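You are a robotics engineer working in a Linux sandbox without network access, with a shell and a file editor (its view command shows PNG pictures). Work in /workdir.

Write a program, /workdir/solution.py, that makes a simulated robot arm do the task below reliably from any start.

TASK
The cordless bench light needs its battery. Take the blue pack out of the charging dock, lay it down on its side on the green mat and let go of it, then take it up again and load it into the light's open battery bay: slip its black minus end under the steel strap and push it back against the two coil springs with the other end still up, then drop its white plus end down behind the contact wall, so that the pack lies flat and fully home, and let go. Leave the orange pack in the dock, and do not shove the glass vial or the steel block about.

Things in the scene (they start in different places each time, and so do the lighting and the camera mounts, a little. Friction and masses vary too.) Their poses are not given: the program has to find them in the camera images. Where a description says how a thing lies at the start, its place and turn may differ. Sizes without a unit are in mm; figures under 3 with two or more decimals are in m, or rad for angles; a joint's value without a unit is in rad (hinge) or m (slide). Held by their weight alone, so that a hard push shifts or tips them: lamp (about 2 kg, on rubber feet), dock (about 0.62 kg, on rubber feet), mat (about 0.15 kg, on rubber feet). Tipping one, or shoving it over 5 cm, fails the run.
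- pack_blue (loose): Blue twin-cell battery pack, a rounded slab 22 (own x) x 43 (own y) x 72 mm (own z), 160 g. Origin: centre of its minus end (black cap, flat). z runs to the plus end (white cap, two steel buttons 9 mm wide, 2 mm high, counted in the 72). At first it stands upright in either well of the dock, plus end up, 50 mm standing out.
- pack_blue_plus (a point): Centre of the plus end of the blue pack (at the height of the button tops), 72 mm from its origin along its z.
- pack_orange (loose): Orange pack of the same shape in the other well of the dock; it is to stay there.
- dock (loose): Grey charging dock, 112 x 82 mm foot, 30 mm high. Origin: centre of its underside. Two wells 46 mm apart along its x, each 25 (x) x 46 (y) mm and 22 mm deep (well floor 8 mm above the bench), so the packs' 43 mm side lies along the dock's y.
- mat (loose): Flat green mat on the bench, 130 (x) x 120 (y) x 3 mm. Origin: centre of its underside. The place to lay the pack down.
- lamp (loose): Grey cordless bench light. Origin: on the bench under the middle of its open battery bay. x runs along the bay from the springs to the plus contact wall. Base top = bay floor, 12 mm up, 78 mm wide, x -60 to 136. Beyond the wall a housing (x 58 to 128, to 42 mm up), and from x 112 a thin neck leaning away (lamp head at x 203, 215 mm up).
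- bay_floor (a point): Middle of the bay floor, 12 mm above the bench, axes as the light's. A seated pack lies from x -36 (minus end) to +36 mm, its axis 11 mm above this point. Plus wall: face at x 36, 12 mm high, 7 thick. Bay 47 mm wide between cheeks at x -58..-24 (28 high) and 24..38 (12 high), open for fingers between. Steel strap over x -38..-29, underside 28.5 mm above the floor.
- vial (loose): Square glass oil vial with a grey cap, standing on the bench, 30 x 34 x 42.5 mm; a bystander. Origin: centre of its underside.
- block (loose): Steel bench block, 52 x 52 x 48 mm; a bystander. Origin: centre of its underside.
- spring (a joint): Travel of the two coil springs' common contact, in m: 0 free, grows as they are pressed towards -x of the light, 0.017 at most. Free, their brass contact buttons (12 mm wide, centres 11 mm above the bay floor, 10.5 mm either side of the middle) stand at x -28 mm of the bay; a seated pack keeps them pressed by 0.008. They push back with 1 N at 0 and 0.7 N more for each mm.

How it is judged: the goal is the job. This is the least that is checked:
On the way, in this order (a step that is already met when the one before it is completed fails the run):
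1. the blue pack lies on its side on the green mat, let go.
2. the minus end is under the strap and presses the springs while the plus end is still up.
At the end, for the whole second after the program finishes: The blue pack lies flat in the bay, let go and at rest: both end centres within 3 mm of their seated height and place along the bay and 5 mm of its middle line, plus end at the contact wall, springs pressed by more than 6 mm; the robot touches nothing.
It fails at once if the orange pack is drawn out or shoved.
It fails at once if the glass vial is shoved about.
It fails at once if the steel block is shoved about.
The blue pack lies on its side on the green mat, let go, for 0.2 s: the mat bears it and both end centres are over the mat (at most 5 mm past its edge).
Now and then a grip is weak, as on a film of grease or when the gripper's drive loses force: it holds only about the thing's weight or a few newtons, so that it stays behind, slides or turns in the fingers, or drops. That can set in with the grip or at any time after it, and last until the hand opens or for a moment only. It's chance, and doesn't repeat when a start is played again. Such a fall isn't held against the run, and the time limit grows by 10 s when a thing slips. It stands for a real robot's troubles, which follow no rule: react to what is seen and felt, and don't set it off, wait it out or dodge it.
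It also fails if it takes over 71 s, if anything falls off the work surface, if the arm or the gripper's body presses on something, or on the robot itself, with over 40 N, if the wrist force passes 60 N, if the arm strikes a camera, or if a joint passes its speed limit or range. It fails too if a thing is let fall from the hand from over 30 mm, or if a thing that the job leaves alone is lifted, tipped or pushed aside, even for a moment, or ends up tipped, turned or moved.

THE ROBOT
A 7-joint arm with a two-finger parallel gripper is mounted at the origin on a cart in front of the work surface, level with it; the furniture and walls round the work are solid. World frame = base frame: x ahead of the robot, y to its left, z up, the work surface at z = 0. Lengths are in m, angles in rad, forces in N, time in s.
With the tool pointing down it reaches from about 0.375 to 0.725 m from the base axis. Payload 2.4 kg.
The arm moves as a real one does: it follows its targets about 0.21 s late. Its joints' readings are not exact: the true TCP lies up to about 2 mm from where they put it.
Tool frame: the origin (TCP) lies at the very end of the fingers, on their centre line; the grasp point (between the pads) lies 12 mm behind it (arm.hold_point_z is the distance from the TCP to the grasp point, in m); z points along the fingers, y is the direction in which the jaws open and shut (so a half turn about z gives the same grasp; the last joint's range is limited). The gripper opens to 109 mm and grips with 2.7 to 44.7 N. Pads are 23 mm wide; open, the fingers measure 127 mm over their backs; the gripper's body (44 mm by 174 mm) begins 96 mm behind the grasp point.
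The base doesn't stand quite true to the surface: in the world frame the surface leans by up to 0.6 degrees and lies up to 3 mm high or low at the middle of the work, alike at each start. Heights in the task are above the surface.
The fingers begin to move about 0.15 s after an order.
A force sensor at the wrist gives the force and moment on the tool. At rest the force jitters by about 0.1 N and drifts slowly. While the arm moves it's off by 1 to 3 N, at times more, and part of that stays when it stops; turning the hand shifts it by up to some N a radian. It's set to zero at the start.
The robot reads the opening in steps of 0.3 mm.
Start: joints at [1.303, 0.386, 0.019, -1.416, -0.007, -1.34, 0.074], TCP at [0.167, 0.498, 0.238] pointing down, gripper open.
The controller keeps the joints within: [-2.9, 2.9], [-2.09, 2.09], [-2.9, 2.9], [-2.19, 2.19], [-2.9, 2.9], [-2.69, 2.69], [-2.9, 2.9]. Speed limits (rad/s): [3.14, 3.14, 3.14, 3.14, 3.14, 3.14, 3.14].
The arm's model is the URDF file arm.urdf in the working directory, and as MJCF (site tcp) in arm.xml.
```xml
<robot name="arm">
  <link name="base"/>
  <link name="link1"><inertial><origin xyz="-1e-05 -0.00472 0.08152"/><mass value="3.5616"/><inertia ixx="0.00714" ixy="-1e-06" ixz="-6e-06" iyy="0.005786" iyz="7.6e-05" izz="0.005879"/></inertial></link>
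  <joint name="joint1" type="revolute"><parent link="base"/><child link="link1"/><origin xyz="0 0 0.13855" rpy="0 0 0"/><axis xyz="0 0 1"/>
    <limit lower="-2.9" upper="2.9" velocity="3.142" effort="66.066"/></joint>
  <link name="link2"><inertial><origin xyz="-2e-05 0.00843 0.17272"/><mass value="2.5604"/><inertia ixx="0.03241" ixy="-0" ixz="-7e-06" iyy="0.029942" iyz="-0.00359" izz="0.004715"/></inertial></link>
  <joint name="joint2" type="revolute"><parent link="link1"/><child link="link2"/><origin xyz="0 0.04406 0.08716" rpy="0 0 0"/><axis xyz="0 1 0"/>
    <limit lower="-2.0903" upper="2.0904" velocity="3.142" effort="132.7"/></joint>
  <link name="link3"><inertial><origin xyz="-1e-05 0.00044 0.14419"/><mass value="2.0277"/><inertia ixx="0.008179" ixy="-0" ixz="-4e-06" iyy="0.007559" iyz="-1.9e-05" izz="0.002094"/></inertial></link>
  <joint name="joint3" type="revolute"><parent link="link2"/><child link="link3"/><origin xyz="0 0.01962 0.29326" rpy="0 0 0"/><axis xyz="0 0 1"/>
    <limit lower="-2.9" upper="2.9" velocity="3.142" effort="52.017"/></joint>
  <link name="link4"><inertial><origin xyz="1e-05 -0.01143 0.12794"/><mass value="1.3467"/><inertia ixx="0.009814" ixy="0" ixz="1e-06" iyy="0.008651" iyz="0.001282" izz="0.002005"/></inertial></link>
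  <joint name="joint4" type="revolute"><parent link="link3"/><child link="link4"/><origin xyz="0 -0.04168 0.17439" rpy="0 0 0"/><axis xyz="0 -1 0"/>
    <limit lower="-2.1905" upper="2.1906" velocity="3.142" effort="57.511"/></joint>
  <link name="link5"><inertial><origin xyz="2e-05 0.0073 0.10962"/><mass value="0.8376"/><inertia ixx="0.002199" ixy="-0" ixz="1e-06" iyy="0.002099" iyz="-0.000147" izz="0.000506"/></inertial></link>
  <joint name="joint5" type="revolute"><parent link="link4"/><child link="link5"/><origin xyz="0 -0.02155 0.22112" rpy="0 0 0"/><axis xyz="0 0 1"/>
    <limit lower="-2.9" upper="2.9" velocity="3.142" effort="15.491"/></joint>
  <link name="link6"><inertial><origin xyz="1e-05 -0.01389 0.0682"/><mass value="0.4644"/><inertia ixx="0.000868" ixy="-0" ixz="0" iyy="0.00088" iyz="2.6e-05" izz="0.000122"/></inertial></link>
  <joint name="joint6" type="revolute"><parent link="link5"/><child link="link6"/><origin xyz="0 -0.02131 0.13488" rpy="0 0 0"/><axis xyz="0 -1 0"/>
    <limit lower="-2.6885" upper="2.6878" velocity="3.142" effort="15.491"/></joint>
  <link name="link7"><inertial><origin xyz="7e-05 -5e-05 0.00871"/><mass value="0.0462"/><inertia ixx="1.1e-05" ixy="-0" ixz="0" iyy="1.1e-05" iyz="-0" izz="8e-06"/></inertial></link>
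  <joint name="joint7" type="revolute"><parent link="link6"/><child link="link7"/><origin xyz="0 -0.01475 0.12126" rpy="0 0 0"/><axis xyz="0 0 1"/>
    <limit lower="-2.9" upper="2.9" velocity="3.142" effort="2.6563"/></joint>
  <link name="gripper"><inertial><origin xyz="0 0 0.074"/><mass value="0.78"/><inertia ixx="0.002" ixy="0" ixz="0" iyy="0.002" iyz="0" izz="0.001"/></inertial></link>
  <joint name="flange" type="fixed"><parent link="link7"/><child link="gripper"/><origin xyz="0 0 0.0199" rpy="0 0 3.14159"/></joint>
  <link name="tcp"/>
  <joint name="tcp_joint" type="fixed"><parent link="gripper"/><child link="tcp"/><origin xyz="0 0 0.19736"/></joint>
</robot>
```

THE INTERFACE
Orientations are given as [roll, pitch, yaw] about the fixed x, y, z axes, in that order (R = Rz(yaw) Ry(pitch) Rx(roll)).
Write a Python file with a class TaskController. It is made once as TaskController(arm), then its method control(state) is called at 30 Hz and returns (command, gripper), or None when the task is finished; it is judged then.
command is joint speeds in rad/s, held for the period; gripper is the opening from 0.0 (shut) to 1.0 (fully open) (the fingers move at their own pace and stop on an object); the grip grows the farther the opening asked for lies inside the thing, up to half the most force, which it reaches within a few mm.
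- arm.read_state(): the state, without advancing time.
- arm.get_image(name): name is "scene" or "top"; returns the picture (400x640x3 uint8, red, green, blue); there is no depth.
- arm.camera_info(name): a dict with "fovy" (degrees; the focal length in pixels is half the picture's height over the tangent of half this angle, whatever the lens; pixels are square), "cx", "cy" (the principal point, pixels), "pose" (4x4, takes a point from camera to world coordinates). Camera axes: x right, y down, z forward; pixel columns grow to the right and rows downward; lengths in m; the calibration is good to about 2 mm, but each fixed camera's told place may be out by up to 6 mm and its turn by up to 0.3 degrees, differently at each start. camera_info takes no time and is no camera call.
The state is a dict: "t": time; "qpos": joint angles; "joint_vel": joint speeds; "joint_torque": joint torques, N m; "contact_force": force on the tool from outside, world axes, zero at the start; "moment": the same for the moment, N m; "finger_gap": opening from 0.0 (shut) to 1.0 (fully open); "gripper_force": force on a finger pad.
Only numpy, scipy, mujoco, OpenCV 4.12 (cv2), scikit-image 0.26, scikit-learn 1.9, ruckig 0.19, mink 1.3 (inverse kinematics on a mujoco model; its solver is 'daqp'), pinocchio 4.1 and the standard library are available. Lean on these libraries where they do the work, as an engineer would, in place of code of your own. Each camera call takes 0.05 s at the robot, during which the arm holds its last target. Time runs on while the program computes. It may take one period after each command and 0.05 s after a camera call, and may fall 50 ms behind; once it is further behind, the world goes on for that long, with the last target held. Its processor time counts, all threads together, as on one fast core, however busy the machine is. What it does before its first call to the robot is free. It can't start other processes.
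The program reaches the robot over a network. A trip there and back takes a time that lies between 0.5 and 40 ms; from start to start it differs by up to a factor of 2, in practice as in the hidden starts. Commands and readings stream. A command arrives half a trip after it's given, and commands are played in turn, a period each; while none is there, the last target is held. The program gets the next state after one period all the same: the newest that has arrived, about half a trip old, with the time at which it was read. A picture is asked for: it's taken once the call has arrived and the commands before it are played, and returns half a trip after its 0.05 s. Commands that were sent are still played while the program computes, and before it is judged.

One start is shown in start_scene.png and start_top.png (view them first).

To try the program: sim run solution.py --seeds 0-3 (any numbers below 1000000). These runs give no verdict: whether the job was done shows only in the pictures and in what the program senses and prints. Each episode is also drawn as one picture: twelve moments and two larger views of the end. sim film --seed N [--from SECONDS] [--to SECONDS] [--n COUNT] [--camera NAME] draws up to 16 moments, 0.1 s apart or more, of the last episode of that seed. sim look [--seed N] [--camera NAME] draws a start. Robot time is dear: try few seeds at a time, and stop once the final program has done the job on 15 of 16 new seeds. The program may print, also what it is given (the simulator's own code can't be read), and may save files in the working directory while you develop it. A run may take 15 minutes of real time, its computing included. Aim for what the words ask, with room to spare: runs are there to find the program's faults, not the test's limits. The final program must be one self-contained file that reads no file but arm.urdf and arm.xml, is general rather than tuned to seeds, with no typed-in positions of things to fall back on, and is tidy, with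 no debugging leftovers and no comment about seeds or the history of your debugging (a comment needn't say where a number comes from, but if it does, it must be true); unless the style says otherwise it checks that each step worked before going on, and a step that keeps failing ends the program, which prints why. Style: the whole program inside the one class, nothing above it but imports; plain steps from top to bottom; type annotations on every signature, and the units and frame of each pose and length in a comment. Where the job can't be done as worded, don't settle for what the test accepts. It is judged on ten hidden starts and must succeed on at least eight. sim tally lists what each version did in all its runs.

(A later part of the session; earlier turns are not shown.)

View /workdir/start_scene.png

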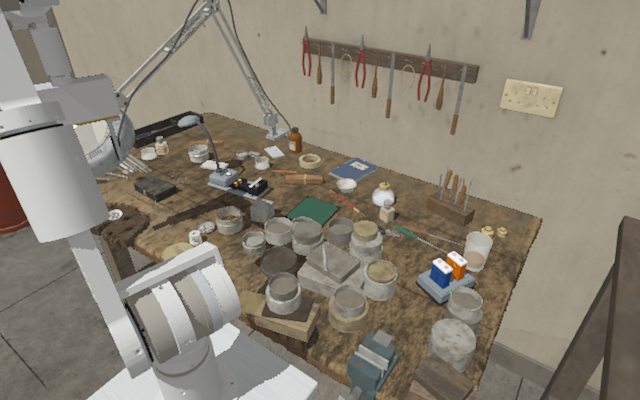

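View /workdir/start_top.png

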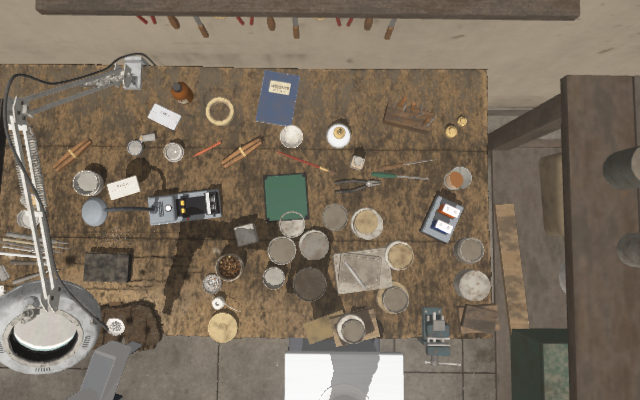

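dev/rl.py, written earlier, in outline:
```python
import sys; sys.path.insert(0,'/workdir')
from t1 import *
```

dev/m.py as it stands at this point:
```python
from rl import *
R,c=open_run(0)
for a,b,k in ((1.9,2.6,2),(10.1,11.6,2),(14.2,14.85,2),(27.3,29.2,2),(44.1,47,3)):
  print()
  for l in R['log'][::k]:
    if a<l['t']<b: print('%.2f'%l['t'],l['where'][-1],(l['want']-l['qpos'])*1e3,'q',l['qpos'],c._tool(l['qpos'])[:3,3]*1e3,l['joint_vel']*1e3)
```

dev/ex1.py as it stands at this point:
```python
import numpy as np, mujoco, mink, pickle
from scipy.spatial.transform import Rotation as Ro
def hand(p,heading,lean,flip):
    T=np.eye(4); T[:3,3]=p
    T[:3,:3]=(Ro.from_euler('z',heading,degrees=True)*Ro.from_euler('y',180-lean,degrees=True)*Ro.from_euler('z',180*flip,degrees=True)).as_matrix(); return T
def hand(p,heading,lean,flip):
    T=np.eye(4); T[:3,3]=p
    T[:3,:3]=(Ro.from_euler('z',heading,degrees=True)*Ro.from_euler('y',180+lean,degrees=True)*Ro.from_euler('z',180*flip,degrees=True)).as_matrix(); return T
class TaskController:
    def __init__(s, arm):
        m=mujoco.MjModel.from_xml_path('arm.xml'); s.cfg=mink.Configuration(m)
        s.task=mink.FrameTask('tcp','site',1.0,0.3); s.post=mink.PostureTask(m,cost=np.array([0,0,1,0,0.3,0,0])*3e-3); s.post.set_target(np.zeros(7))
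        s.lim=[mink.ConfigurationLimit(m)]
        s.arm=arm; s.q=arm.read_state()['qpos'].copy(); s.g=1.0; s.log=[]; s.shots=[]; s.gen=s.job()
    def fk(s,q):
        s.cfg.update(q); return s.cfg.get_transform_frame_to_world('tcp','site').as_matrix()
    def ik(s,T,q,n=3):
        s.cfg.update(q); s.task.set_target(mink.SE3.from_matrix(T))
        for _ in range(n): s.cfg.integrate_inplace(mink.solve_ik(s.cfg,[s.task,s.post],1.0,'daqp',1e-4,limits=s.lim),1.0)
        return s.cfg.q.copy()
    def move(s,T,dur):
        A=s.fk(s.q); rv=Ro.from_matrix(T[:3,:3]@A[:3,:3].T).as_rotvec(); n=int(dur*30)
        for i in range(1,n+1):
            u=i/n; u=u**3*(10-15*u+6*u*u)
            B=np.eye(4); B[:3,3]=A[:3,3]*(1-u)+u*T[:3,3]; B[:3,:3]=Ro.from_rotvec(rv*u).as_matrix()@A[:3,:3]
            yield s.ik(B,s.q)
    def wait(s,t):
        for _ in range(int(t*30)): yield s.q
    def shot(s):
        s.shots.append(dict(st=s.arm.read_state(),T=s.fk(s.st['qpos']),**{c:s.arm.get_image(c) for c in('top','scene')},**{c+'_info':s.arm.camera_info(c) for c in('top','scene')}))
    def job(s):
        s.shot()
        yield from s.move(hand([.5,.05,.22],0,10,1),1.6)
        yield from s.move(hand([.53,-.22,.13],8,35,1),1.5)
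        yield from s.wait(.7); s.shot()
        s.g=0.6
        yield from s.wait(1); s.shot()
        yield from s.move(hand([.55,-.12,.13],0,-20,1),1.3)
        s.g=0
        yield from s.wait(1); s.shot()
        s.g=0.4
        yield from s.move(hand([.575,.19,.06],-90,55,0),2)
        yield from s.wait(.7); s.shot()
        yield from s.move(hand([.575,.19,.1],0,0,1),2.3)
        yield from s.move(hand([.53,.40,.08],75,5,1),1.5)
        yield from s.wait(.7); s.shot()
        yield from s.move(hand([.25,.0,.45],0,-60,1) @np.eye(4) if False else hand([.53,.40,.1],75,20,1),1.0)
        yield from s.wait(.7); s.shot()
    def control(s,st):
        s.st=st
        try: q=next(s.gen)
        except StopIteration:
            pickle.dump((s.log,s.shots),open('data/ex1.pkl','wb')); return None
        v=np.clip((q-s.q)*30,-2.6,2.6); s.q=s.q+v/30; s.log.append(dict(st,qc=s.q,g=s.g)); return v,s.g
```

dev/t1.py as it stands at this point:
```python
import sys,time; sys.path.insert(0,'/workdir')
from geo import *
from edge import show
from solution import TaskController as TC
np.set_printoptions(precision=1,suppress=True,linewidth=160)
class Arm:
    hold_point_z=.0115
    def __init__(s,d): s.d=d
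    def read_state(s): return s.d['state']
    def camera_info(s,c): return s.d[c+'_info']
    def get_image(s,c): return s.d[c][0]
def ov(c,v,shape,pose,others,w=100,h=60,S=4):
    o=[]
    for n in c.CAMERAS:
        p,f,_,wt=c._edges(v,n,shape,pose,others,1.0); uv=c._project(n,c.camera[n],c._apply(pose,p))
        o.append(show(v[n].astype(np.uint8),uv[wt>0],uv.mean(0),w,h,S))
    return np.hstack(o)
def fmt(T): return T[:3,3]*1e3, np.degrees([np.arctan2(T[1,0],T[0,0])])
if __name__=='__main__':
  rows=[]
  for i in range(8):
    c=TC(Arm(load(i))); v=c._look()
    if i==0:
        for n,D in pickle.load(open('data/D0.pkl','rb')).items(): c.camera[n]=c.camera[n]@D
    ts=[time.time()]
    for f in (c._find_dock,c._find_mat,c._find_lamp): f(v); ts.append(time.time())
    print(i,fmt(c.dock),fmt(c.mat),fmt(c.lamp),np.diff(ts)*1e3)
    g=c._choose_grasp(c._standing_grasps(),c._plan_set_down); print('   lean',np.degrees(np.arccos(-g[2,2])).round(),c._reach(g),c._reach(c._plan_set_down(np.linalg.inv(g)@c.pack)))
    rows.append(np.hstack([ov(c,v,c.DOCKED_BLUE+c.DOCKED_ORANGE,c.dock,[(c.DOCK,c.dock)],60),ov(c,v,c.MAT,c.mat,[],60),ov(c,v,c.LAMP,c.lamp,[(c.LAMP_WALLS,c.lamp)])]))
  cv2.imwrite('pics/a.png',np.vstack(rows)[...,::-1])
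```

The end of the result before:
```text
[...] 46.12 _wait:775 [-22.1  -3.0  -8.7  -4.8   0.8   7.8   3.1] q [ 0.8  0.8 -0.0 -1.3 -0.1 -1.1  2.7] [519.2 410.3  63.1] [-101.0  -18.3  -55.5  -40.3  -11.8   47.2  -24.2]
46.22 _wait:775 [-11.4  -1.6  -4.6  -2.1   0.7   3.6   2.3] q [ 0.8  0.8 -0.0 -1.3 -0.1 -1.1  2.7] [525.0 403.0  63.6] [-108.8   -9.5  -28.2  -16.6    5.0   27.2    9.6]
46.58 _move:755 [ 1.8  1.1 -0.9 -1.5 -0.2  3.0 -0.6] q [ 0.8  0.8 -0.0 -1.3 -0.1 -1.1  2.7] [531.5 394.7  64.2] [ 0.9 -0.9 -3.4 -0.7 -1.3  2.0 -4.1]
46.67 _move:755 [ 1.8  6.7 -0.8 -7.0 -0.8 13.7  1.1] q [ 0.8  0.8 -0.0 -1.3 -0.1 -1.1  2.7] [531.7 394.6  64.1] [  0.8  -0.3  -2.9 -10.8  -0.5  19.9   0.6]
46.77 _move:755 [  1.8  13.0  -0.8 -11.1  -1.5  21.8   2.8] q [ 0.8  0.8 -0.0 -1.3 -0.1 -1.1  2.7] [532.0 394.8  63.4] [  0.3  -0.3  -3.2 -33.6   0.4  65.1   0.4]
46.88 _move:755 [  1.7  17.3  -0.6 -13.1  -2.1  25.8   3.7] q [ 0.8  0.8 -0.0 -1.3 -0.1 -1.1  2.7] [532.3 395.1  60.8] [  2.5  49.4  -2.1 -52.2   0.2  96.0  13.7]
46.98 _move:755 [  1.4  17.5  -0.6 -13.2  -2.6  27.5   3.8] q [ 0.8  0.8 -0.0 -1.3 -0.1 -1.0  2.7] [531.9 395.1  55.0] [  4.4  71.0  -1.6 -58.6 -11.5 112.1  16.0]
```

```bash
cd /workdir; cat > dev/dyn.py <<'E'
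from rl import *
from scipy.optimize import least_squares
from scipy.signal import lfilter
def model(t,C,x):
    tt=np.arange(0,t[-1]+.1,.002); ts=[];cs=[]
    for i in range(len(t)): ts+=[t[i],t[i]+1/30-1e-4]; cs+=[C[max(i-1,0)],C[i]]
    ts=np.maximum.accumulate(ts); cs=np.array(cs); U=np.stack([np.interp(tt-x[0],ts,cs[:,j]) for j in range(7)],1)-C[0]
    for tau in x[1:]:
        a=np.exp(-.002/abs(tau)); U=lfilter([1-a],[1,-a],U,axis=0)
    return np.stack([np.interp(t,tt,U[:,j]) for j in range(7)],1)+C[0]
def plot(t,rows,W=1900,H=170):
    im=np.full((H*len(rows),W,3),255,np.uint8); col=[(0,0,255),(0,160,0),(255,0,0),(0,180,220),(200,0,200),(200,180,0),(0,0,0)]
    for k,(Y,s,nm) in enumerate(rows):
        cv2.line(im,(0,k*H+H//2),(W,k*H+H//2),(200,200,200)); cv2.putText(im,f'{nm} +-{s}',(5,k*H+14),0,.5,(0,0,0))
        for j in range(Y.shape[1]): cv2.polylines(im,[np.c_[t/t[-1]*W,k*H+H/2-np.clip(Y[:,j]/s,-1,1)*H/2].astype(np.int32)],False,col[j],1,cv2.LINE_AA)
    for s in range(0,int(t[-1]),2): cv2.putText(im,str(s),(int(s/t[-1]*W),H*len(rows)-3),0,.4,(0,0,0))
    return im
def an(log,key):
    t=np.array([l['t'] for l in log]); C=np.array([l[key] for l in log]); Q=np.array([l['qpos'] for l in log])
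    f=lambda x:(lambda r:r-np.median(r,0))(Q-model(t,C,x))
    x=least_squares(lambda x:f(x).ravel()*1e3,[.05,.12,.03],loss='cauchy',x_scale=.01,diff_step=.02).x; print(x*1e3)
    V=np.diff(C,axis=0,prepend=C[:1])*30; A=np.diff(V,axis=0,prepend=V[:1])*30
    return plot(t,[(V,2.5,'v'),(A,10,'a'),(f(x)*1e3,15,'res mrad')])
if __name__=='__main__':
    ims=[an(pickle.load(open('data/ex1.pkl','rb'))[0],'qc')]+[an(open_run(s)[0]['log'],'want') for s in sys.argv[1:]]
    cv2.imwrite('pics/a.png',np.vstack(ims))
E
python dev/dyn.py 0
```

View /workdir/pics/a.png

```text
[ 36.3 112.3  56.6]
[28.3 91.0 84.8]
```

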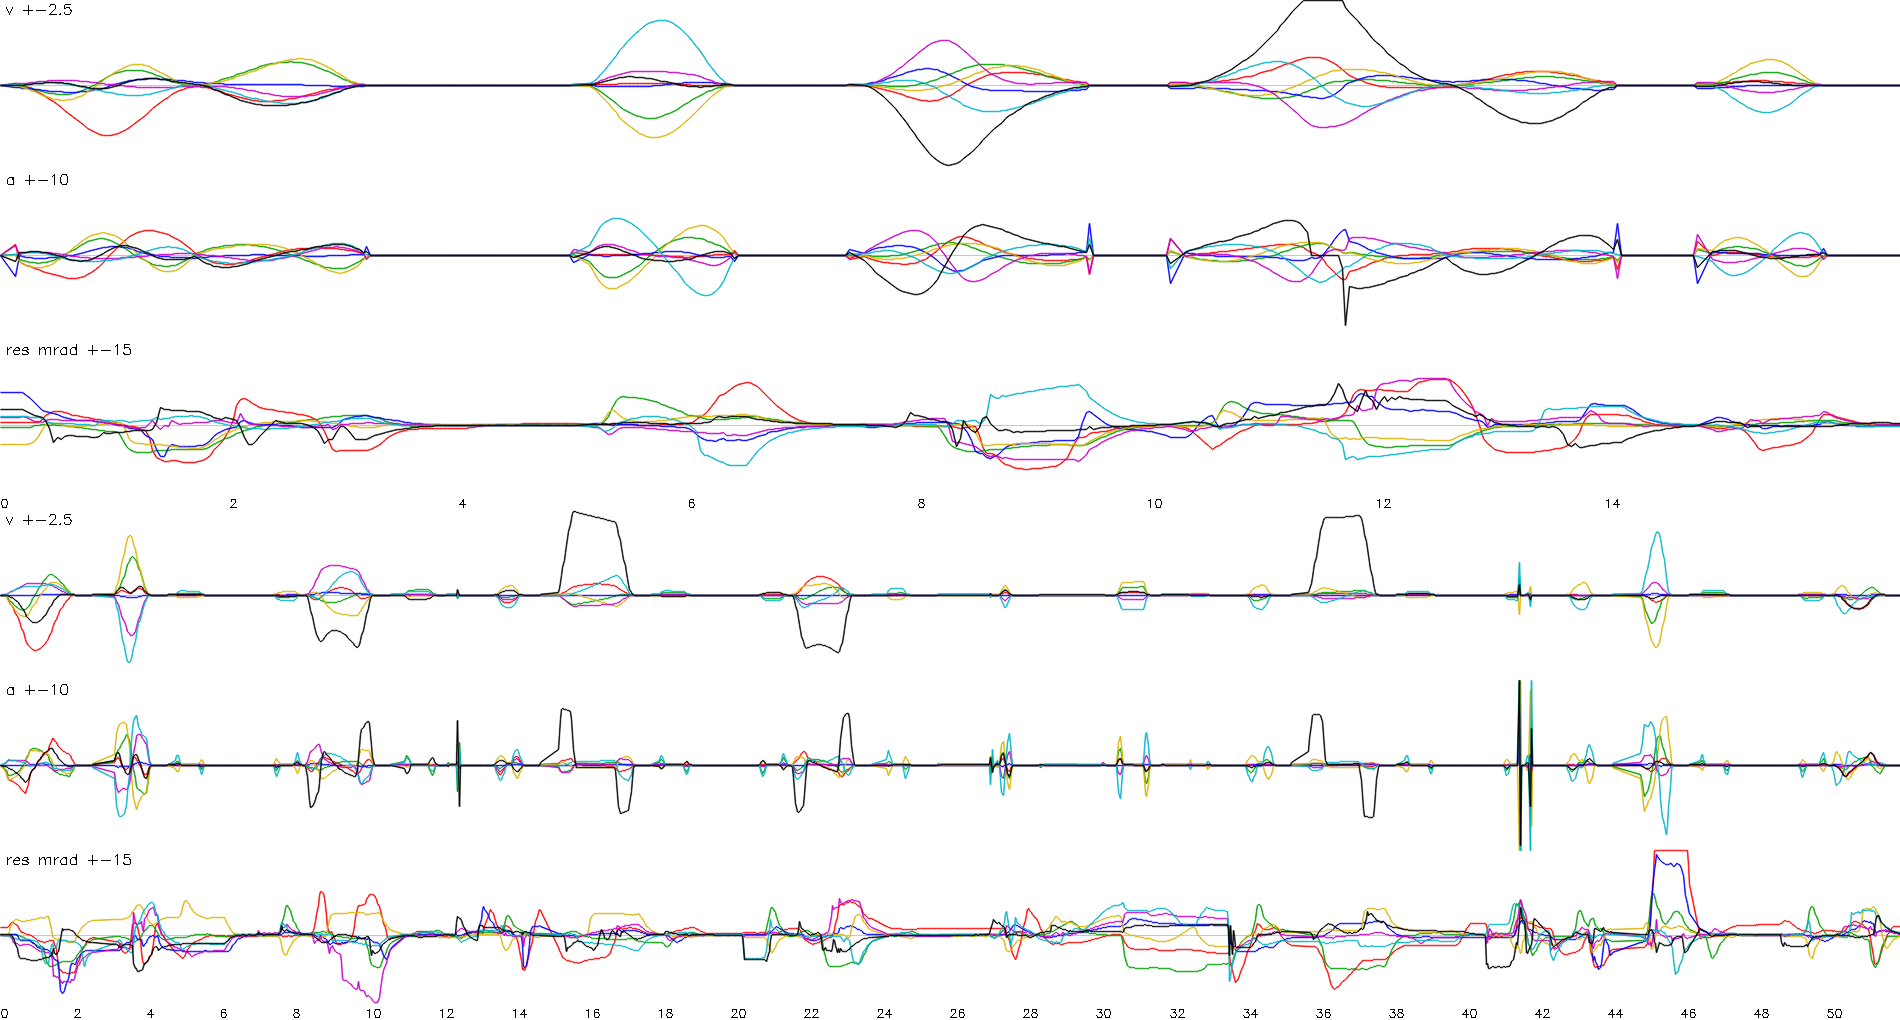

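```bash
cd /workdir; cat > dev/m.py <<'E'
from dyn import *
R,c=open_run(0); log=R['log']
t=np.array([l['t'] for l in log]); C=np.array([l['want'] for l in log]); Q=np.array([l['qpos'] for l in log]); M=model(t,C,[.03,.1,.07])
for a,b,k in ((27.3,28.6,1),(44.8,46.6,1),(13.0,13.6,1),(14.0,14.8,1)):
  print()
  for i in range(0,len(t),k):
    l=log[i]
    if a<l['t']<b: print('%.2f'%l['t'],'want1 %.1f q1 %.1f'%(C[i,0]*1e3,Q[i,0]*1e3),(Q[i]-M[i])*1e3,l['joint_torque'])
E
python dev/m.py
```

```text

27.32 want1 700.7 q1 700.6 [-0.0  0.0  0.0 -0.1 -0.0  0.2  2.3] [ -1.1 -25.4  -0.9   6.7  -0.0   0.2  -0.0]
27.36 want1 700.7 q1 700.6 [-0.0  0.3  0.0 -0.3 -0.0  0.6  2.2] [ -1.1 -26.0  -0.9   6.9  -0.0   0.1  -0.0]
27.39 want1 701.2 q1 700.6 [-0.0  0.5  0.0 -0.5 -0.0  1.0  1.9] [ -1.1 -26.4  -0.9   7.1   0.0  -0.0  -0.0]
27.43 want1 702.3 q1 700.6 [-0.0  0.7  0.0 -0.7 -0.0  1.3  1.7] [ -1.1 -26.8  -0.9   7.3   0.0  -0.1  -0.0]
27.46 want1 704.2 q1 700.6 [-0.1  0.9  0.1 -0.9  0.1  1.7  1.4] [ -0.9 -26.8  -0.9   7.7  -0.0  -0.2  -0.0]
27.49 want1 706.7 q1 700.6 [-0.2  0.9  0.1 -1.4  0.3  2.5  1.2] [ -0.5 -25.8  -0.9   8.6  -0.2  -0.2  -0.0]
27.52 want1 709.3 q1 700.6 [-0.4  0.5  0.1 -2.3  0.8  3.8  0.8] [  0.4 -23.7  -1.0   9.7  -0.5  -0.2   0.0]
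27.56 want1 711.6 q1 700.6 [-0.9  0.1  0.3 -2.9  1.8  4.4 -0.5] [  1.4 -23.7  -1.2   9.9  -0.8  -0.3   0.0]
27.59 want1 713.4 q1 700.9 [-1.5 -0.1  0.4 -3.2  1.7  3.5 -0.1] [  1.4 -24.3  -1.4  10.2  -0.7  -0.2   0.0]
27.62 want1 714.2 q1 701.4 [-2.2 -0.1  0.7 -3.3  1.6  1.4 -0.1] [  1.4 -24.7  -1.7  10.3  -0.7  -0.2   0.0]
27.66 want1 714.5 q1 702.0 [-3.0 -0.1  0.9 -3.3  1.4 -1.1 -0.2] [  1.4 -24.9  -2.0  10.5  -0.7   0.1   0.0]
27.69 want1 714.5 q1 702.6 [-3.9 -0.0  1.3 -3.2  1.4 -0.6 -0.1] [  1.4 -25.6  -2.3  10.3  -0.7  -0.2   0.0]
27.73 want1 714.5 q1 703.4 [-4.7  0.1  1.6 -2.8  1.2  0.6 -0.1] [  1.4 -25.8  -2.6  10.2  -0.7  -0.2   0.0]
27.76 want1 714.5 q1 704.1 [-5.3  0.2  1.8 -2.5  1.1  2.1 -0.2] [  1.4 -25.9  -3.0  10.2  -0.7  -0.2   0.0]
27.79 want1 714.5 q1 704.9 [-5.6  0.3  1.9 -2.1  1.1  4.0 -0.2] [  1.8 -26.1  -2.9  10.1  -0.7  -0.4   0.0]
27.82 want1 714.5 q1 706.2 [-5.3  0.4  1.7 -1.8  0.9  3.4 -0.1] [  1.7 -26.0  -2.8  10.2  -0.7  -0.2   0.0]
27.86 want1 714.5 q1 707.6 [-4.6  0.4  1.6 -1.6  0.9  2.9 -0.3] [  1.3 -25.9  -3.0  10.2  -0.8  -0.2   0.0]
27.89 want1 714.5 q1 709.0 [-3.8  0.3  1.6 -1.4  0.9  2.6 -0.3] [  1.3 -26.0  -3.0  10.2  -0.8  -0.3   0.0]
27.93 want1 714.5 q1 710.4 [-2.9  0.3  1.4 -1.2  0.8  2.3 -0.2] [  1.3 -25.9  -3.0  10.2  -0.8  -0.3   0.0]
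27.96 want1 714.5 q1 711.7 [-1.9  0.3  1.2 -1.1  0.7  2.0 -0.2] [  1.3 -25.8  -3.0  10.2  -0.8  -0.3   0.0]
27.99 want1 714.5 q1 713.0 [-0.9  0.2  1.1 -0.9  0.7  1.7 -0.2] [  1.3 -25.8  -3.0  10.2  -0.8  -0.3   0.0]
28.02 want1 714.5 q1 714.2 [ 0.2  0.2  0.9 -0.8  0.6  1.5 -0.1] [  1.3 -25.8  -3.0  10.2  -0.8  -0.3   0.0]
28.06 want1 714.5 q1 715.5 [ 1.3  0.2  0.8 -0.7  0.5  1.3 -0.1] [  1.3 -25.7  -3.0  10.2  -0.8  -0.3   0.0]
28.09 want1 714.5 q1 716.7 [ 2.4  0.1  0.7 -0.6  0.5  1.1 -0.1] [  1.3 -25.7  -3.0  10.2  -0.8  -0.3   0.0]
28.12 want1 714.5 q1 717.7 [ 3.4  0.1  0.8 -0.5  0.6  1.0 -0.2] [ -0.3 -25.6  -3.1  10.2  -0.8  -0.3   0.0]
28.16 want1 714.5 q1 717.9 [ 3.5  0.1  0.8 -0.5  0.8  0.9 -0.4] [  0.2 -25.8  -3.2  10.2  -0.9  -0.3   0.0]
28.19 want1 714.5 q1 717.6 [ 3.2  0.1  0.6 -0.4  0.3  0.8 -0.5] [  0.0 -25.7  -2.9  10.2  -0.8  -0.3   0.0]
28.23 want1 714.5 q1 717.2 [ 2.8  0.1  0.4 -0.4  0.2  0.7 -0.4] [ -0.3 -25.7  -2.9  10.2  -0.8  -0.3   0.0]
28.26 want1 714.5 q1 716.9 [ 2.5  0.1  0.3 -0.4  0.2  0.6 -0.3] [ -1.4 -25.7  -2.9  10.3  -0.8  -0.3   0.0]
28.29 want1 714.5 q1 716.6 [ 2.2  0.2  0.2 -0.3  0.1  0.4 -0.2] [ -1.4 -25.7  -3.0  10.3  -0.8  -0.3   0.0]
28.32 want1 714.5 q1 716.4 [ 1.9  0.2  0.1 -0.1  0.1  0.1 -0.1] [ -1.4 -25.7  -3.0  10.2  -0.8  -0.3   0.0]
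28.36 want1 714.5 q1 716.1 [ 1.6  0.2  0.0  0.0  0.0 -0.1  0.0] [ -1.4 -25.7  -3.0  10.2  -0.8  -0.3   0.0]
28.39 want1 714.5 q1 715.9 [ 1.4  0.2 -0.1  0.1 -0.0 -0.3  0.2] [ -1.4 -25.7  -3.0  10.2  -0.8  -0.3   0.0]
28.43 want1 714.5 q1 715.6 [ 1.1  0.2 -0.1  0.3 -0.0 -0.4  0.2] [ -1.8 -25.7  -3.1  10.2  -0.8  -0.3   0.0]
28.46 want1 714.5 q1 715.0 [ 0.5  0.2 -0.1  0.3 -0.1 -0.6  0.3] [ -1.6 -25.7  -3.1  10.2  -0.8  -0.3   0.0]
28.49 want1 714.4 q1 714.5 [-0.0  0.2 -0.2  0.4 -0.2 -0.7  0.4] [ -1.3 -25.7  -3.0  10.2  -0.8  -0.3   0.0]
28.52 want1 714.4 q1 714.0 [-0.5  0.3 -0.3  0.4 -0.3 -0.8  0.5] [ -1.3 -25.7  -2.9  10.2  -0.8  -0.3   0.0]
28.56 want1 714.3 q1 713.5 [-1.0  0.3 -0.4  0.5 -0.3 -0.8  0.5] [ -1.3 -25.7  -2.9  10.2  -0.8  -0.3   0.0]
28.59 want1 714.2 q1 713.1 [-1.4  0.3 -0.4  0.5 -0.3 -0.9  0.5] [ -1.3 -25.8  -2.9  10.1  -0.8  -0.3   0.0]

44.92 want1 840.1 q1 836.7 [-3.5 -0.9 -1.3  1.0 -0.3 -0.1  0.1] [ 22.9 -29.4   3.9   8.1  -0.9  -0.9  -0.0]
44.95 want1 839.8 q1 836.7 [-3.4 -0.9 -1.2  1.0 -0.3 -0.1  0.1] [ 23.3 -29.2   4.0   8.0  -0.9  -0.9  -0.0]
44.98 want1 839.2 q1 836.8 [-3.4 -0.9 -1.2  1.1 -0.4 -0.1  0.1] [ 23.6 -29.5   4.1   7.6  -0.9  -0.9  -0.0]
45.02 want1 838.3 q1 836.8 [-3.4 -0.6 -1.2  1.5 -0.4 -0.5  0.0] [ 23.9 -31.3   4.2   6.7  -0.8  -0.6  -0.0]
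45.05 want1 836.9 q1 836.9 [-3.2  0.0 -1.1  2.1 -0.5 -1.1  0.0] [ 23.8 -33.3   4.1   6.1  -0.7  -0.4  -0.0]
45.08 want1 834.9 q1 837.3 [-2.7  0.9 -0.8  2.3 -1.2 -0.8  0.1] [ 22.7 -35.2   3.8   6.4  -0.3  -0.5  -0.0]
45.12 want1 832.3 q1 838.1 [-1.6  2.1 -0.1  1.7 -1.7 -0.7  0.3] [ 20.7 -38.7   3.1   7.3  -0.2  -0.5  -0.0]
45.15 want1 829.0 q1 839.4 [ 0.2  3.9  0.9  0.6 -1.7 -0.5  1.1] [ 17.6 -44.0   2.0   8.6  -0.2  -0.5  -0.1]
45.18 want1 824.8 q1 841.1 [ 2.7  6.0  2.3 -0.7 -1.5 -0.4  0.9] [ 14.1 -48.2   0.9   9.6  -0.2  -0.5  -0.1]
45.22 want1 819.7 q1 842.7 [ 5.3  7.7  5.2 -1.5 -2.3 -0.7  1.0] [ 11.6 -48.6   0.7   9.9  -0.0  -0.5  -0.0]
45.25 want1 813.8 q1 844.9 [ 9.0  8.6  9.9 -0.6  0.2 -0.4  0.3] [  4.4 -46.4  -2.2   7.6  -0.9  -0.7  -0.0]
45.28 want1 807.4 q1 849.5 [15.6  8.5 11.5  0.8 -0.1 -1.0 -1.3] [  1.2 -43.0  -1.8   6.7  -0.5  -0.4  -0.0]
45.32 want1 800.5 q1 853.9 [22.6  8.1 12.6  2.2 -0.0 -1.7 -1.3] [ -5.0 -40.5  -2.8   6.1  -0.6  -0.4  -0.0]
45.35 want1 793.5 q1 854.7 [26.5  7.7 14.1  3.3  2.0 -1.9 -2.9] [ -5.4 -39.3  -3.4   6.1  -1.1  -0.4  -0.0]
45.38 want1 786.7 q1 852.9 [28.6  7.4 13.7  4.0 -0.3 -2.6 -2.3] [ -2.9 -38.6  -1.7   6.1  -0.4  -0.3  -0.0]
45.42 want1 780.4 q1 849.9 [30.0  7.0 13.3  4.8 -0.7 -3.4 -1.1] [ -2.3 -36.4  -1.5   5.8  -0.4  -0.2  -0.0]
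45.45 want1 774.8 q1 846.0 [31.1  6.4 13.0  5.5 -1.0 -3.9 -1.1] [ -2.5 -34.8  -1.5   5.7  -0.4  -0.2  -0.0]
45.48 want1 769.9 q1 841.4 [31.8  5.9 12.8  6.1 -1.2 -4.5 -1.3] [ -2.2 -33.5  -1.3   5.6  -0.4  -0.1  -0.0]
45.52 want1 765.9 q1 836.1 [32.3  5.4 12.7  6.7 -1.4 -5.2 -1.4] [ -1.8 -32.5  -1.2   5.7  -0.4  -0.1  -0.0]
45.55 want1 762.8 q1 830.6 [32.5  4.9 12.5  7.0 -1.6 -5.7 -1.5] [ -1.4 -31.9  -1.0   5.8  -0.3  -0.0  -0.0]
45.58 want1 760.4 q1 825.0 [32.5  4.6 12.4  7.1 -1.6 -6.2 -1.5] [ -1.3 -31.7  -0.9   6.0  -0.3  -0.0  -0.0]
45.62 want1 758.9 q1 819.4 [32.4  4.4 12.3  7.1 -1.6 -6.7 -1.5] [ -1.3 -31.9  -1.0   6.3  -0.3   0.0  -0.0]
45.65 want1 758.1 q1 813.9 [32.0  4.4 12.4  6.8 -1.5 -7.0 -1.6] [ -1.3 -32.4  -1.0   6.6  -0.3   0.1  -0.0]
45.68 want1 757.8 q1 808.5 [31.2  4.4 12.4  6.4 -1.4 -7.2 -1.6] [ -1.3 -33.0  -1.0   6.9  -0.4   0.1  -0.0]
45.72 want1 757.8 q1 803.4 [30.1  4.5 12.5  5.9 -1.3 -7.4 -1.6] [ -1.3 -33.6  -1.0   7.1  -0.4   0.1  -0.0]
45.75 want1 757.8 q1 798.4 [28.6  4.6 12.6  5.3 -1.2 -7.2 -1.6] [ -1.3 -34.1  -1.1   7.2  -0.4   0.2  -0.1]
45.78 want1 757.8 q1 794.3 [27.3  4.8 12.2  4.8 -1.9 -7.2 -1.1] [  1.2 -34.7  -0.5   7.3  -0.1   0.2  -0.0]
45.82 want1 757.8 q1 791.8 [27.1  4.8 12.1  4.3 -1.5 -8.4 -0.5] [ -0.1 -34.4  -0.6   7.1  -0.3   0.2  -0.0]
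45.85 want1 757.8 q1 790.3 [ 27.3   4.8  12.3   3.9  -1.1 -10.3  -0.3] [ -1.2 -34.3  -0.9   7.2  -0.3   0.5  -0.0]
45.88 want1 757.8 q1 789.0 [27.4  4.7 12.5  3.4 -1.0 -9.4 -0.3] [ -1.2 -34.5  -1.0   6.9  -0.3   0.2  -0.0]
45.92 want1 757.8 q1 788.1 [27.4  4.7 12.6  3.1 -0.9 -8.8 -0.3] [ -1.2 -34.2  -1.0   6.8  -0.3   0.2  -0.0]
45.95 want1 757.8 q1 787.4 [27.5  4.5 12.5  2.8 -0.8 -7.8 -0.3] [ -1.4 -34.4  -2.0   6.8  -0.3   0.3  -0.0]
45.98 want1 757.8 q1 786.7 [27.3  4.2 12.4  2.4 -0.7 -6.6 -0.2] [ -1.4 -34.3  -2.9   6.7  -0.3   0.2  -0.0]
46.02 want1 757.8 q1 786.3 [27.4  3.8 11.7  2.1 -0.5 -5.5 -0.2] [ -1.4 -34.3  -2.9   6.6  -0.3   0.2  -0.0]
46.05 want1 757.8 q1 785.5 [26.9  3.3 11.1  1.9 -0.1 -4.7 -0.6] [ -5.0 -33.7  -4.2   6.5  -0.4   0.2  -0.0]
46.08 want1 757.8 q1 783.0 [24.7  2.8 10.5  1.6  0.2 -3.6 -1.9] [ -3.4 -34.0  -3.8   6.5  -0.4   0.2  -0.0]
46.12 want1 757.8 q1 779.8 [21.6  2.4  8.8  1.4 -0.2 -3.2 -3.1] [ -1.6 -33.9  -3.0   6.4  -0.3   0.2   0.0]
46.15 want1 757.8 q1 776.4 [18.3  2.0  7.0  1.1 -0.5 -2.8 -3.1] [ -1.3 -33.7  -2.6   6.4  -0.2   0.3   0.0]
46.18 want1 757.8 q1 772.8 [14.8  1.7  5.6  0.9 -0.5 -2.3 -2.7] [ -1.3 -33.7  -2.7   6.4  -0.2   0.3   0.0]
46.22 want1 757.8 q1 769.2 [11.3  1.4  4.6  0.8 -0.4 -1.9 -2.4] [ -1.3 -33.7  -2.7   6.4  -0.2   0.3   0.0]
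46.25 want1 757.8 q1 765.6 [ 7.7  1.1  3.7  0.6 -0.4 -1.5 -2.0] [ -1.3 -33.7  -2.7   6.4  -0.2   0.3   0.0]
46.54 want1 757.8 q1 756.0 [-1.8  0.2  1.0  0.0  0.1 -0.3  1.1] [ -1.2 -33.8  -2.8   6.4  -0.2   0.3  -0.0]
46.58 want1 757.8 q1 756.0 [-1.8  0.2  0.9  0.0  0.1 -0.2  1.0] [ -1.0 -33.7  -2.8   6.4  -0.2   0.3  -0.0]

13.03 want1 -155.3 q1 -156.0 [-0.8  0.6  0.7 -0.0  0.5 -0.2 -1.0] [ -1.1 -26.3   0.3   5.1   1.0  -0.6   0.0]
13.07 want1 -155.3 q1 -156.0 [-0.8  0.6  0.8 -0.1  0.5  0.3 -1.0] [ -1.2 -26.4   0.2   5.1   1.0  -0.8   0.0]
13.10 want1 -155.3 q1 -156.0 [-0.8  0.6  1.0  0.0  0.7  0.7  1.0] [ -1.0 -26.5   0.2   5.1   1.0  -0.8   0.0]
13.13 want1 -155.3 q1 -156.1 [-0.8  0.6  1.7 -0.0  0.7  0.8  1.7] [ -1.1 -26.7   0.0   5.1   1.0  -0.9   0.0]
13.17 want1 -155.3 q1 -156.1 [-0.8  0.7  2.8 -0.0  0.7  0.8  1.6] [ -1.1 -26.8  -0.2   5.0   0.9  -0.8   0.0]
13.20 want1 -155.3 q1 -156.1 [-0.9  0.6  4.3 -0.0  0.7  0.8  1.6] [ -1.1 -26.9  -0.5   5.0   0.9  -0.8   0.0]
13.23 want1 -155.3 q1 -155.8 [-0.5  0.7  5.1  0.0  1.3  0.7  1.4] [ -1.2 -27.0  -0.9   5.0   0.9  -0.8   0.0]
13.27 want1 -155.3 q1 -155.0 [ 0.3  0.6  4.5 -0.0  0.8  0.8  1.3] [ -1.3 -27.1  -0.7   5.0   0.8  -0.9   0.0]
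13.30 want1 -155.3 q1 -154.4 [ 0.9  0.7  4.4 -0.0  0.9  0.9  1.4] [ -1.5 -27.2  -1.0   5.0   0.8  -0.9   0.0]
13.33 want1 -155.3 q1 -153.6 [1.6 0.7 3.9 0.0 0.8 0.9 1.4] [ -1.4 -27.4  -0.8   4.9   0.7  -0.9   0.0]
13.37 want1 -155.3 q1 -153.0 [ 2.2  0.7  3.4 -0.0  0.7  0.9  1.4] [ -1.4 -27.5  -0.9   4.9   0.7  -0.9   0.0]
13.40 want1 -155.3 q1 -152.4 [2.8 0.7 2.9 0.0 0.8 0.9 1.4] [ -1.4 -27.6  -0.9   4.9   0.7  -0.9   0.0]
13.43 want1 -155.3 q1 -152.0 [ 3.2  0.7  2.6 -0.0  0.7  0.9  1.4] [ -2.5 -27.7  -1.2   4.9   0.6  -0.9   0.0]
13.47 want1 -155.3 q1 -152.3 [ 3.0  0.7  2.4 -0.0  0.9  0.9  1.3] [ -2.0 -27.8  -1.2   4.9   0.6  -0.9   0.0]
13.50 want1 -155.3 q1 -152.8 [2.5 0.7 2.0 0.0 0.7 0.9 1.3] [ -1.4 -27.9  -0.9   4.8   0.6  -0.9   0.0]
13.53 want1 -155.3 q1 -153.3 [ 1.9  0.7  1.5 -0.0  0.5  0.9  1.3] [ -1.3 -28.0  -0.8   4.8   0.6  -0.9   0.0]
13.57 want1 -155.7 q1 -154.0 [1.3 0.6 1.2 0.0 0.5 0.9 1.3] [ -1.3 -28.2  -0.8   4.8   0.6  -0.9   0.0]

14.03 want1 -234.8 q1 -190.2 [-0.2  2.5  0.2 -1.6  0.2  1.0  0.2] [ -1.7 -36.1  -1.1   7.7   0.6  -1.3   0.0]
14.07 want1 -240.2 q1 -196.7 [-0.5  2.1  0.1 -1.4  0.3  1.1  0.1] [ -1.5 -35.8  -1.0   7.7   0.6  -1.3   0.0]
14.10 want1 -244.5 q1 -203.4 [-0.7  1.9 -0.1 -1.3  0.3  1.2  0.1] [ -1.4 -35.8  -1.0   7.7   0.6  -1.3   0.0]
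14.13 want1 -247.6 q1 -210.1 [-1.0  1.7 -0.2 -1.3  0.3  1.3  0.1] [ -1.3 -35.8  -0.9   7.7   0.6  -1.3   0.0]
14.17 want1 -249.7 q1 -216.8 [-1.4  1.6 -0.2 -1.3  0.4  1.4  0.1] [ -1.3 -35.7  -1.0   7.7   0.6  -1.3   0.0]
14.20 want1 -250.8 q1 -223.5 [-2.0  1.5 -0.2 -1.3  0.4  1.4  0.0] [ -1.3 -35.5  -1.0   7.7   0.6  -1.3   0.0]
14.23 want1 -251.3 q1 -230.1 [-3.2  1.3 -0.2 -1.2  0.5  1.4 -0.0] [ -1.2 -35.5  -1.0   7.7   0.6  -1.3   0.0]
14.27 want1 -251.4 q1 -236.8 [-5.0  1.2 -0.2 -1.1  0.5  1.4 -0.1] [ -1.2 -35.3  -1.0   7.6   0.6  -1.3   0.0]
14.30 want1 -251.4 q1 -242.7 [-6.6  1.1 -1.7 -0.9  1.0  1.2 -0.4] [  1.8 -35.7  -0.7   7.4   0.5  -1.2   0.0]
14.33 want1 -251.4 q1 -246.1 [-6.5  0.8 -5.6 -0.7 -1.5  1.6  0.1] [  0.9 -34.5   0.4   7.5   1.2  -1.4   0.0]
14.37 want1 -251.4 q1 -249.4 [-7.0  0.8 -5.7 -0.7 -0.3  1.2  0.3] [  2.0 -35.6   0.3   7.6   0.7  -1.3   0.0]
14.40 want1 -251.4 q1 -250.8 [-6.2  0.7 -5.4 -0.7  0.2  1.1  0.2] [ -0.6 -35.4   0.7   7.8   0.6  -1.3   0.0]
14.43 want1 -251.4 q1 -251.7 [-5.4  0.6 -4.5 -0.7  0.3  0.9  0.2] [ -0.6 -35.5   0.7   7.8   0.7  -1.3   0.0]
14.47 want1 -251.4 q1 -252.3 [-4.7  0.6 -3.3 -0.7  0.2  0.8  0.2] [ -0.7 -35.7   0.7   7.9   0.7  -1.3   0.0]
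14.50 want1 -251.4 q1 -252.6 [-4.0  0.6 -1.7 -0.7  0.2  0.7  0.2] [ -0.7 -35.8   0.7   8.0   0.7  -1.3   0.0]
14.53 want1 -251.4 q1 -252.7 [-3.4  0.6  0.6 -0.7  0.1  0.6  0.2] [ -0.8 -35.9   0.7   8.0   0.7  -1.3   0.0]
14.57 want1 -251.4 q1 -252.1 [-2.2  0.6  1.5 -0.6  0.6  0.5 -0.2] [ -0.7 -36.0   0.1   7.9   0.5  -1.3   0.0]
14.60 want1 -251.4 q1 -251.2 [-0.9  0.5  1.5 -0.6  0.1  0.4 -0.2] [ -0.6 -36.0   0.3   8.1   0.7  -1.3   0.0]
14.63 want1 -251.4 q1 -250.4 [ 0.2  0.5  1.5 -0.6  0.2  0.4 -0.1] [ -0.6 -36.0   0.2   8.1   0.7  -1.3   0.0]
14.67 want1 -251.4 q1 -249.6 [ 1.2  0.5  1.5 -0.6  0.2  0.3 -0.1] [ -0.8 -36.0   0.0   8.1   0.6  -1.3   0.0]
14.70 want1 -251.4 q1 -248.9 [ 2.0  0.5  1.5 -0.5  0.1  0.3 -0.1] [ -1.1 -36.0  -0.1   8.1   0.7  -1.3   0.0]
14.73 want1 -251.4 q1 -248.3 [ 2.8  0.4  1.6 -0.5  0.1  0.3 -0.0] [ -1.6 -36.1  -0.3   8.1   0.6  -1.3   0.0]
14.77 want1 -251.4 q1 -247.9 [ 3.3  0.4  1.6 -0.5  0.3  0.2 -0.1] [ -2.0 -36.1  -0.4   8.2   0.6  -1.3   0.0]
```

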